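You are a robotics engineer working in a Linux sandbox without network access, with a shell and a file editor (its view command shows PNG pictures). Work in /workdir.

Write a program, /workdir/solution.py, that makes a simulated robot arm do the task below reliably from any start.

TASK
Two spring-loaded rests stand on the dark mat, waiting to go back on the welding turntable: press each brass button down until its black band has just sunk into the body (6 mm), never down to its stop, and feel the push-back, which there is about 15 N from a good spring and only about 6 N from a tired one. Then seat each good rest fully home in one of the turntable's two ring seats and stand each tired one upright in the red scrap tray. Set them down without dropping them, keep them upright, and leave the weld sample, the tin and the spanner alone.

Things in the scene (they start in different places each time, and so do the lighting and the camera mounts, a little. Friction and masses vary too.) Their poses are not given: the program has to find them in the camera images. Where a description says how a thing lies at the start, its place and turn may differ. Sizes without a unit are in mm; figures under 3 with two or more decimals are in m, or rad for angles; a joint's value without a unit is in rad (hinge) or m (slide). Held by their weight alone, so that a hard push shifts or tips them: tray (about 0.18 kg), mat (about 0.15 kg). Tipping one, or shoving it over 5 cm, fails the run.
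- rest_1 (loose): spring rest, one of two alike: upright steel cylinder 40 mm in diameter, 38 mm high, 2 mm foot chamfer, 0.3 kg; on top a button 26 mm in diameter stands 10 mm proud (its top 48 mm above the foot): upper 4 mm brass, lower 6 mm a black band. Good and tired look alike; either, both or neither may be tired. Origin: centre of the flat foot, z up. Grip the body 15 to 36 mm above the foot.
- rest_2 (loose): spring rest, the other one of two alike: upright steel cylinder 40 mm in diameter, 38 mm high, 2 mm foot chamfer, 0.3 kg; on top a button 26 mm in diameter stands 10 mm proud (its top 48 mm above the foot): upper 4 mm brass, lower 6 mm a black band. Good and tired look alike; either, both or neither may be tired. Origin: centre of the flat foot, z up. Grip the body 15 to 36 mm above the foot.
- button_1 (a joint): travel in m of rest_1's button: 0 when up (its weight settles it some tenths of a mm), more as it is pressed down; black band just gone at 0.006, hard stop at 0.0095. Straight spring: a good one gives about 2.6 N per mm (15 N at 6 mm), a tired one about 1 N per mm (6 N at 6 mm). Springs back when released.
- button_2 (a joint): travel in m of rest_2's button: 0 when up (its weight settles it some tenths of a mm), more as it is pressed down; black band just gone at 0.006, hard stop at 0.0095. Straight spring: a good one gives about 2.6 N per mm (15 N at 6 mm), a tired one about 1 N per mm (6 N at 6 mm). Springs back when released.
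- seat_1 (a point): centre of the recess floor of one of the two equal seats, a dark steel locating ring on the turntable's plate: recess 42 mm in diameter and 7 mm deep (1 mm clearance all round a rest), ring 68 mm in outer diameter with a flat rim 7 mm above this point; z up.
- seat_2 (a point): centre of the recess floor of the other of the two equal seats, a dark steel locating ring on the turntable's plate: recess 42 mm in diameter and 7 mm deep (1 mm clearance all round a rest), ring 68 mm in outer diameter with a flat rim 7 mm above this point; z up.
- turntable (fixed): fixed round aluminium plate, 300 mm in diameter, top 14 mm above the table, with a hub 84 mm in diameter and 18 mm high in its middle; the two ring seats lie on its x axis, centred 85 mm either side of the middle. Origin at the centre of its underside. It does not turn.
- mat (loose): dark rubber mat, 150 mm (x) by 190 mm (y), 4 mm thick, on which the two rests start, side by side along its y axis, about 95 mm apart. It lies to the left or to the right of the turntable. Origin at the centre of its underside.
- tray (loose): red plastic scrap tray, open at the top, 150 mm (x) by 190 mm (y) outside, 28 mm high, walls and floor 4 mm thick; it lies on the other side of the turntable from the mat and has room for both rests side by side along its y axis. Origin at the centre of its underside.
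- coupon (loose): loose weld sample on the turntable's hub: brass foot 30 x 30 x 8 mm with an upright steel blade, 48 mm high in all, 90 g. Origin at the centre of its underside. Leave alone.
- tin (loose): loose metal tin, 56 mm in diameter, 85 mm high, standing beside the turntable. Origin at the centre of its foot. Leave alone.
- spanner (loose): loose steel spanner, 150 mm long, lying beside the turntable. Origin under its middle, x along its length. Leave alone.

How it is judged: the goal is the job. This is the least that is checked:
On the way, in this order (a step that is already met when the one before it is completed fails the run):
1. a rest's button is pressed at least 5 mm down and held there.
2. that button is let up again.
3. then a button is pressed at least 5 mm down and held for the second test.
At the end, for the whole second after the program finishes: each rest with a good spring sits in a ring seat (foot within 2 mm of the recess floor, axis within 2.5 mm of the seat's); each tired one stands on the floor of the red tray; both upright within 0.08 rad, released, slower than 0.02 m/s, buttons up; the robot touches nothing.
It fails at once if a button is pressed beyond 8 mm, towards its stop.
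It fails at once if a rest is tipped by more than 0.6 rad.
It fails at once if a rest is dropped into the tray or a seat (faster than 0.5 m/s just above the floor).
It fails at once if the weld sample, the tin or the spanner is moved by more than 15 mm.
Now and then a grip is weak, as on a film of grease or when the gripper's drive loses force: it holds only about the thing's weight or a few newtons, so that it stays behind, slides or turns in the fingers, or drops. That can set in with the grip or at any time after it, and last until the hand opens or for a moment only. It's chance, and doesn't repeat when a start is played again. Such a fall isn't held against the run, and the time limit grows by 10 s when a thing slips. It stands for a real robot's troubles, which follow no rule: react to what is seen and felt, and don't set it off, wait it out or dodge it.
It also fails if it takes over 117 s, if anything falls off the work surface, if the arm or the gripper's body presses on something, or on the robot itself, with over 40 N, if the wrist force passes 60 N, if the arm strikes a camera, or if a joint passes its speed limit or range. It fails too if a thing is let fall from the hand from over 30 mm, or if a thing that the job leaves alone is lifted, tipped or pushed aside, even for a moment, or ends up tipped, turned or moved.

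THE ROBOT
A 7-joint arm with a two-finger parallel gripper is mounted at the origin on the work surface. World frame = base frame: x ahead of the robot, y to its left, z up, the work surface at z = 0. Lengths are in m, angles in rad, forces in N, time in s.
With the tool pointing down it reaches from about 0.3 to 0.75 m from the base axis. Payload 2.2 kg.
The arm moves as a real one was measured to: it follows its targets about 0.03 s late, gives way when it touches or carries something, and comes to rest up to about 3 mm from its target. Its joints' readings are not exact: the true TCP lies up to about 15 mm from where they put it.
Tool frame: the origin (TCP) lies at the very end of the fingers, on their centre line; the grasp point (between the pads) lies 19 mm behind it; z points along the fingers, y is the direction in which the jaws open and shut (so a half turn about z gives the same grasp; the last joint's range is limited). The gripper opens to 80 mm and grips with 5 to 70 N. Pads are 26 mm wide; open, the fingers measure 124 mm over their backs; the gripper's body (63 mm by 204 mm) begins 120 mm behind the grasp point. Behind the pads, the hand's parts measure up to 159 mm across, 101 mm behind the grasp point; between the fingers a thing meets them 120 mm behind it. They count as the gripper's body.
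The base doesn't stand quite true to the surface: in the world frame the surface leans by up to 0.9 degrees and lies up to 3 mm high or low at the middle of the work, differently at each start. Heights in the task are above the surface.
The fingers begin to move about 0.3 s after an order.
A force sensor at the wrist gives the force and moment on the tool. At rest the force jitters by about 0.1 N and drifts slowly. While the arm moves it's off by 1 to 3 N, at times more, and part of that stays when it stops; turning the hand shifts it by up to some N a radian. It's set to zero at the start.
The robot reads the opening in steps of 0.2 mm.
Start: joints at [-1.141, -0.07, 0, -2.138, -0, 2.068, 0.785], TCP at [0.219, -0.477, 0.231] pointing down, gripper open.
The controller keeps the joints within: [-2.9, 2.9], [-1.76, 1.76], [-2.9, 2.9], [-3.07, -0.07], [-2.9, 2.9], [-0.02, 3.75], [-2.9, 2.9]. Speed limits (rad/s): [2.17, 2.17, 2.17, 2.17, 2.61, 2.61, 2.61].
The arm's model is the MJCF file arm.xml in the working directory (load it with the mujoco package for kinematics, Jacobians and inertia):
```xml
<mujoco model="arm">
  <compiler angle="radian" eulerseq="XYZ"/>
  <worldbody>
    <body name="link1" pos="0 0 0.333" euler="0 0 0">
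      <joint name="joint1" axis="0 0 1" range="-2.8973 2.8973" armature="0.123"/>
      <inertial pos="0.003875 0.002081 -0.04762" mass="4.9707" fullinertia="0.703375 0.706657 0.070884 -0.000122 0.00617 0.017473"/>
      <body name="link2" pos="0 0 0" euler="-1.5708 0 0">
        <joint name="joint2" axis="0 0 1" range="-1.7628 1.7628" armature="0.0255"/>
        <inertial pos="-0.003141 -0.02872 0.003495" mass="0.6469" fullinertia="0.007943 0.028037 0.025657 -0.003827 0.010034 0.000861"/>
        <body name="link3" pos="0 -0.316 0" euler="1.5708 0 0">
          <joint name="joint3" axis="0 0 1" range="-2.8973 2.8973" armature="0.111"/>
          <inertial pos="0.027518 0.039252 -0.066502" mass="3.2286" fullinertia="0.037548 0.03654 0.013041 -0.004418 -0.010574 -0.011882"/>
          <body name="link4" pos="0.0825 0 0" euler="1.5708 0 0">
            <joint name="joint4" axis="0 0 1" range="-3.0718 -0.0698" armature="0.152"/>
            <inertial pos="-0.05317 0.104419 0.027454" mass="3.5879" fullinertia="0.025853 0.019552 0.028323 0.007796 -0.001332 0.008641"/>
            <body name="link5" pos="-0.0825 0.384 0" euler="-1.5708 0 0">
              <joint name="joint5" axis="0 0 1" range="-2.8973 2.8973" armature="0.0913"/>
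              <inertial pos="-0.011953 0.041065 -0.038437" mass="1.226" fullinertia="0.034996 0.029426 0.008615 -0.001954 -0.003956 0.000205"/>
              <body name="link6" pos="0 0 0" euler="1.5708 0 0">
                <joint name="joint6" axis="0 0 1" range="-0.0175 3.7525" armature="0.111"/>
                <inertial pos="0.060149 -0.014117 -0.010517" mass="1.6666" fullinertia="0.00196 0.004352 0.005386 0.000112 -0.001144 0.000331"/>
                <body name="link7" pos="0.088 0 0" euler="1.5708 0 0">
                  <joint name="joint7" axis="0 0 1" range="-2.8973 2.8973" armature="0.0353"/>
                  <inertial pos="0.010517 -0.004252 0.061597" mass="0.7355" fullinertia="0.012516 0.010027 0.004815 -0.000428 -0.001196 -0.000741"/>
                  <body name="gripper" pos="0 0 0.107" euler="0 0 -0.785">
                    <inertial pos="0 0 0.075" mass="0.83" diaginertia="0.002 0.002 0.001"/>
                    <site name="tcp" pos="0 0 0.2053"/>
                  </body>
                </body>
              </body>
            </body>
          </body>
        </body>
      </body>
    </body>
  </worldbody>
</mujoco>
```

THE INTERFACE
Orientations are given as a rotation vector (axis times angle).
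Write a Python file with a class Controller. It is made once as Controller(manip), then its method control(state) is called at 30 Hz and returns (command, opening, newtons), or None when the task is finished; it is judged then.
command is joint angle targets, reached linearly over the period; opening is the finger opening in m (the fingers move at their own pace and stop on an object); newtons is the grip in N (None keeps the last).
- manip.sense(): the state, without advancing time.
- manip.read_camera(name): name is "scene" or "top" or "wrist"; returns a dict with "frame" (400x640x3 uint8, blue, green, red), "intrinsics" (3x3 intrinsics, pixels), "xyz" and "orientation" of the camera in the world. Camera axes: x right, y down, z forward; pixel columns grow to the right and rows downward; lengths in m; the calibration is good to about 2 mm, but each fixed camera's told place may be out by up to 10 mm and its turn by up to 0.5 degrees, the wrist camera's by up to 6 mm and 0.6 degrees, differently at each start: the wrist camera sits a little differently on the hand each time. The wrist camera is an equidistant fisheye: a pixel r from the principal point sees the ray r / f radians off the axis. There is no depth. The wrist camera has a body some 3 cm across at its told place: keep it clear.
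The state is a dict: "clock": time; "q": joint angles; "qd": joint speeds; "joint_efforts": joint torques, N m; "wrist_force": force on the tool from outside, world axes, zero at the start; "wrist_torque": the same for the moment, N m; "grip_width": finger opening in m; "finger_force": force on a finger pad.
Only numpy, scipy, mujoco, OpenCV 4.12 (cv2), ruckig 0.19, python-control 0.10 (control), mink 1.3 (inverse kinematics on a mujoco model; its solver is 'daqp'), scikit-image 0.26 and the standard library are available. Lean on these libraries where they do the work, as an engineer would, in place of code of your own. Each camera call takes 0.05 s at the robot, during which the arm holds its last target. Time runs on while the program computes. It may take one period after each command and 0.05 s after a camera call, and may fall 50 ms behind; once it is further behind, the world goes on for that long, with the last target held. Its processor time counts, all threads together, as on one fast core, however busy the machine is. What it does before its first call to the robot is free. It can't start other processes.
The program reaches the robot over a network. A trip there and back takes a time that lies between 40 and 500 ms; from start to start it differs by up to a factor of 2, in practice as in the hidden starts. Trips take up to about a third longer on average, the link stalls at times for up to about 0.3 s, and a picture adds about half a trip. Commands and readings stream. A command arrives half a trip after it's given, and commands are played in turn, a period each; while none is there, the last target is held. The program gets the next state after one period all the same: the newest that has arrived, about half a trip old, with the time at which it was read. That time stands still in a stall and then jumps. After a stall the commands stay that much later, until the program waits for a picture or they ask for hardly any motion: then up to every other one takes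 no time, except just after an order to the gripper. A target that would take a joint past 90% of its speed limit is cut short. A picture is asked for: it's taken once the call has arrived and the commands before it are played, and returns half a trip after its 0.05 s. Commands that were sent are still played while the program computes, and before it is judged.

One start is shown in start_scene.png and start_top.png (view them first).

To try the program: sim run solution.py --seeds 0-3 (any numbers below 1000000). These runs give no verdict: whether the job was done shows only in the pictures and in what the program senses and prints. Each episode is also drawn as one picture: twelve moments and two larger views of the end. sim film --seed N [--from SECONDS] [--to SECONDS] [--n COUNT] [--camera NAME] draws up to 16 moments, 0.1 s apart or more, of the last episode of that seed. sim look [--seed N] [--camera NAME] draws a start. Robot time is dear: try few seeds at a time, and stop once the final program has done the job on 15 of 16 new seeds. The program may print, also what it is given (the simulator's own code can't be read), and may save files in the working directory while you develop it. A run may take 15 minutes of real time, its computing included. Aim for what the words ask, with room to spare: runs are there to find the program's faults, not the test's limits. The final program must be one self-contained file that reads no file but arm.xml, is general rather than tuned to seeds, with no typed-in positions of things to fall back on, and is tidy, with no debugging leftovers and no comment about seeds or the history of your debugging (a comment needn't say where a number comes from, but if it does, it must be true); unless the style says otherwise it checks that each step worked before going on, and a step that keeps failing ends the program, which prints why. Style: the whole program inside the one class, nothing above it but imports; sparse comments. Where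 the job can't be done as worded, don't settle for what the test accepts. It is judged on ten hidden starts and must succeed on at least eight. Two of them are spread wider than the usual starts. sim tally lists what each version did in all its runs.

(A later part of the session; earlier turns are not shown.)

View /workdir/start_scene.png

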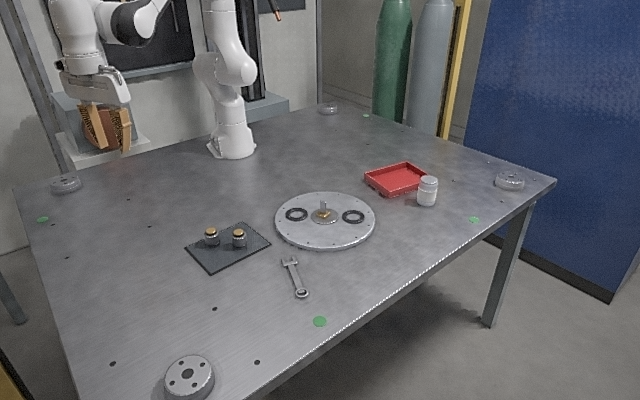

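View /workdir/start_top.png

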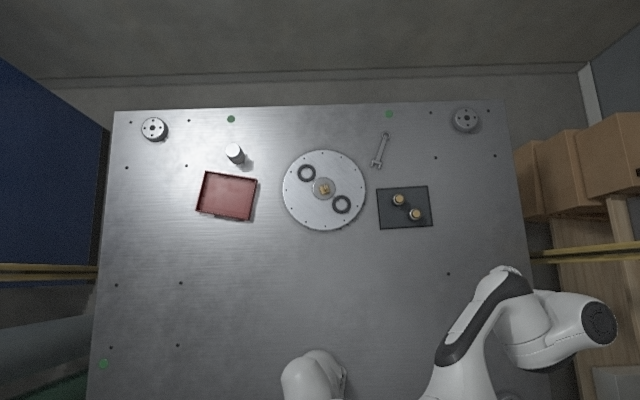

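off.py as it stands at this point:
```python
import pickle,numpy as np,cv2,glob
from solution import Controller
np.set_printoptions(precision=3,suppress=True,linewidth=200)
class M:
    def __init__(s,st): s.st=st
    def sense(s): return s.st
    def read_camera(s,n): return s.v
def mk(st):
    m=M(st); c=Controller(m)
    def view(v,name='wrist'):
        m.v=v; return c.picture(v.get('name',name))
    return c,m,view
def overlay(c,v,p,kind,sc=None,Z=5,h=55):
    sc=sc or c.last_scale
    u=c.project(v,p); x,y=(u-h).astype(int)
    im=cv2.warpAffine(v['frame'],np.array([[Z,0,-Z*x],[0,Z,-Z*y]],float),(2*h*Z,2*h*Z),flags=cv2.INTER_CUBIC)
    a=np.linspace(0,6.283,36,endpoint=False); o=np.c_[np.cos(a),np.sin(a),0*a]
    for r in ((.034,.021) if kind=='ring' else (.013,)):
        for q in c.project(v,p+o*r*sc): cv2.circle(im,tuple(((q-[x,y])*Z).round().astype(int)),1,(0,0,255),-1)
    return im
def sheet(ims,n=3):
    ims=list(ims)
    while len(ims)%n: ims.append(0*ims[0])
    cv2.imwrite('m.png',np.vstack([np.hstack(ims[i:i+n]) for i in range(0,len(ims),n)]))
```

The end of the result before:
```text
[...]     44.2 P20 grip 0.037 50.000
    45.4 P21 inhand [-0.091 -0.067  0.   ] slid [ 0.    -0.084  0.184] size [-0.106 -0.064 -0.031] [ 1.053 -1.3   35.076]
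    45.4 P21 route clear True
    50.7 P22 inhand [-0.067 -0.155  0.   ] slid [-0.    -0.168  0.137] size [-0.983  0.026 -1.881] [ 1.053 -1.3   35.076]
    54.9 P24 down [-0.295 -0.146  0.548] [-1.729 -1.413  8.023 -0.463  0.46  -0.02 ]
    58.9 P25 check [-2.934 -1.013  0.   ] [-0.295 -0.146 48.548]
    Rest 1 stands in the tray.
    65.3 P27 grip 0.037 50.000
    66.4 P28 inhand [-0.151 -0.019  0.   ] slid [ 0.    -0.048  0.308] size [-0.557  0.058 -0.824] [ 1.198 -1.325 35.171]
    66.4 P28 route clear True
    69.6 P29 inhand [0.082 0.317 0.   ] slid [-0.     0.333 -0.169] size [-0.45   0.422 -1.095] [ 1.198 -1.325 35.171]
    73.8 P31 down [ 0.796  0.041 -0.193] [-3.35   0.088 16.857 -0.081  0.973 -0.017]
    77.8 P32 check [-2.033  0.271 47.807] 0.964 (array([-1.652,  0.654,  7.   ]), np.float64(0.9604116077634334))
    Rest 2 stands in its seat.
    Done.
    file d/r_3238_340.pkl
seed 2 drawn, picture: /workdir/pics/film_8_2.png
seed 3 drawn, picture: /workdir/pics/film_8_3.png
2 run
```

```bash
cd /workdir; cat > t3.py <<'E'
from off import *
from scipy.optimize import least_squares
for f,o in (('d/r_3295_263.pkl',1),('d/r_3262_249.pkl',2),('d/r_3238_340.pkl',2)):
    L,P,N,ex=pickle.load(open(f,'rb')); c,m,view=mk(L[0][0])
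    line=[n for n in N if 'calib' in n][0]; import re
    r=np.array(re.findall(r'-?\d+\.\d*',line.split('[[')[1].split(']]')[0]),float).reshape(2,3)
    S=[]
    for k in range(o,o+4):
        v=view(P[k])
        for i in range(2):
            p,sc=c.find(v,'button',r[i],.025); S.append((v,i,c.project(v,p),np.linalg.norm(p-c.camera(v)[0])/sc))
    print(f,[n for n in N if 'dz' in n],r[:,2])
    for w,wf in ((1e3,1e-5),(.003,1e-5),(.003,.05),(1e3,.05)):
        def mis(x):
            c.mount_error=x[:6]; t=x[6:12].reshape(2,3)
            return np.concatenate([((c.project(v,t[i])-[320.61,199.51])*(1+x[12])+[320.61,199.51]-px)/.3 for v,i,px,d in S]+[[(np.linalg.norm(t[i]-c.camera(v)[0])/(1+x[12])-d)/w for v,i,px,d in S],x[:3]/.003,x[3:6]/.005,[x[12]/wf]])
        F=least_squares(mis,np.r_[np.zeros(6),r.ravel(),0],x_scale=.003)
        print(F.x*1e3,'\n   ',F.fun[:16].round(1),(F.fun[16:24]*w*1e3).round(1))
E
python t3.py; python - <<'E'
import pickle,cv2,numpy as np
L,P=pickle.load(open('/workdir/d/r_3262_249.pkl','rb'))[:2]
z=lambda i,x,y:cv2.resize(P[i]['frame'][y:y+120,x:x+160],None,fx=4,fy=4,interpolation=cv2.INTER_CUBIC)
cv2.imwrite('/workdir/m.png',np.vstack([np.hstack([z(10,220,170),z(17,220,150),z(28,220,190)]),np.hstack([z(29,220,190),z(30,240,70),z(37,240,70)])]))
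E
```

View /workdir/m.png

```text
d/r_3295_263.pkl ['19.8 P9 dz -3.997', '29.4 P14 dz -1.236'] [0.052 0.053]
[   5.192   -3.181   -0.97     0.455   -2.424   -0.666  478.672 -490.608   53.656  535.711 -428.811   53.139    0.   ] 
    [ 0.3  0.1  0.  -0.  -0.9 -0.1 -0.2  0.3  0.2 -0.  -0.1  0.1  0.6 -0.1  0.  -0.4] [-10.7 -14.4 -12.8 -17.2 -10.7 -14.4  -9.7 -13.5]
[   5.988   -4.294   -1.284    0.131   -2.416   -0.663  477.549 -492.852   42.436  537.032 -428.404   39.455   -0.   ] 
    [-0.2  0.3  0.5 -0.2 -0.1  0.1 -1.2  0.3  0.1  0.4 -0.1 -0.2  0.  -0.1  0.8 -0.7] [ 0.6 -0.4 -1.4 -3.3  1.  -0.6  1.7  0.4]
[   5.901   -3.612   -1.138   -3.088   -2.248   -0.7    477.578 -492.811   49.263  537.021 -428.407   46.252  -21.883] 
    [-0.2  0.2  0.5 -0.1 -0.5  0.4 -0.7  0.5  0.1  0.3 -0.1 -0.3  0.4 -0.1  0.5 -0.8] [ 0.5 -0.5 -0.1 -1.9  1.  -0.9  1.1 -0.2]
[   5.142   -3.209   -0.968    1.163   -2.487   -0.666  478.786 -490.388   53.456  535.597 -428.838   52.956    4.622] 
    [ 0.3  0.1  0.  -0.  -0.9 -0.1 -0.2  0.3  0.2  0.  -0.1  0.2  0.6 -0.   0.  -0.4] [-11.9 -15.6 -14.3 -18.7 -11.9 -15.5 -10.7 -14.6]
d/r_3262_249.pkl ['19.9 P10 dz -6.311', '29.1 P15 dz -0.338'] [0.049 0.051]
[   0.506   -4.832   -1.435   -0.686   -7.787   -1.709  554.225 -391.53    47.173  600.545 -302.137   48.703    0.   ] 
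    [ 0.3  0.3 -0.2 -0.3 -1.1  0.1 -0.3  0.5  0.  -0.  -0.1  0.1  1.  -0.5 -0.  -0.3] [ -8.  -11.4 -14.7 -10.  -12.  -11.4 -11.3 -11.5]
[   0.901   -6.335   -1.863   -2.688   -7.432   -1.613  552.798 -393.541   36.48   600.836 -300.87    38.15    -0.   ] 
    [ 0.4  0.4 -0.2 -0.3 -0.2  0.4 -1.2  0.8 -0.  -0.1 -0.1  0.2  0.5 -0.7  0.6 -0.6] [ 2.8 -0.4 -3.7  0.9 -0.6 -0.7 -0.2 -0.6]
[   0.837   -5.601   -1.687   -4.353   -7.384   -1.645  552.827 -393.523   41.636  600.839 -300.88    43.232  -16.279] 
    [ 0.3  0.3 -0.2 -0.3 -0.6  0.5 -0.8  0.9  0.  -0.2 -0.1  0.2  0.8 -0.7  0.3 -0.6] [ 2.7 -0.6 -2.6  1.9 -0.6 -0.9 -0.6 -1. ]
[   0.461   -4.959   -1.452    0.647   -7.862   -1.701  554.479 -391.157   46.294  600.489 -302.377   47.875    9.588] 
    [ 0.4  0.4 -0.1 -0.3 -1.   0.  -0.3  0.4  0.   0.  -0.1  0.1  0.9 -0.5  0.  -0.2] [-10.  -13.4 -17.4 -12.7 -14.1 -13.4 -13.2 -13.3]
d/r_3238_340.pkl ['20.6 P9 dz -7.645', '30.4 P14 dz 1.881'] [0.051 0.05 ]
[   0.96    -0.497   -0.199    1.353   -1.507   -0.364  536.776 -357.523   49.839  560.32  -246.71    50.61    -0.   ] 
    [ 0.1  0.3  0.   0.4 -0.3 -0.3 -0.1 -0.1 -0.1  0.1 -0.4  0.3  0.4 -0.1  0.2 -0.5] [ -8.6 -11.3 -15.6 -13.5 -12.  -10.7 -11.1 -10.2]
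[   1.589   -1.748   -0.572   -0.267   -1.804   -0.438  536.076 -359.696   38.66   560.542 -244.707   40.      -0.   ] 
    [ 0.2  0.4 -0.   0.3  0.7 -0.4 -1.2  0.4 -0.2 -0.1 -0.3  0.5 -0.1 -0.1  0.9 -0.9] [ 2.7 -0.1 -4.3 -2.4 -0.3  0.2  0.3  0.9]
[   1.308   -0.512   -0.266   -3.854   -1.029   -0.33   536.109 -359.635   48.269  560.573 -244.723   49.558  -30.671] 
    [ 0.2  0.3 -0.1  0.3 -0.1  0.1 -0.3  0.3 -0.1 -0.2 -0.4  0.4  0.4 -0.3  0.4 -0.7] [ 2.5 -0.2 -2.3 -0.3 -0.4  0.1 -0.6  0.4]
[   0.996   -0.428   -0.19     0.479   -1.428   -0.362  536.697 -357.78    50.243  560.353 -246.45    51.      -5.853] 
    [ 0.1  0.3  0.   0.3 -0.3 -0.2 -0.  -0.1 -0.1  0.  -0.4  0.3  0.5 -0.2  0.2 -0.5] [ -7.2  -9.8 -13.9 -11.7 -10.6  -9.3  -9.9  -8.9]
```

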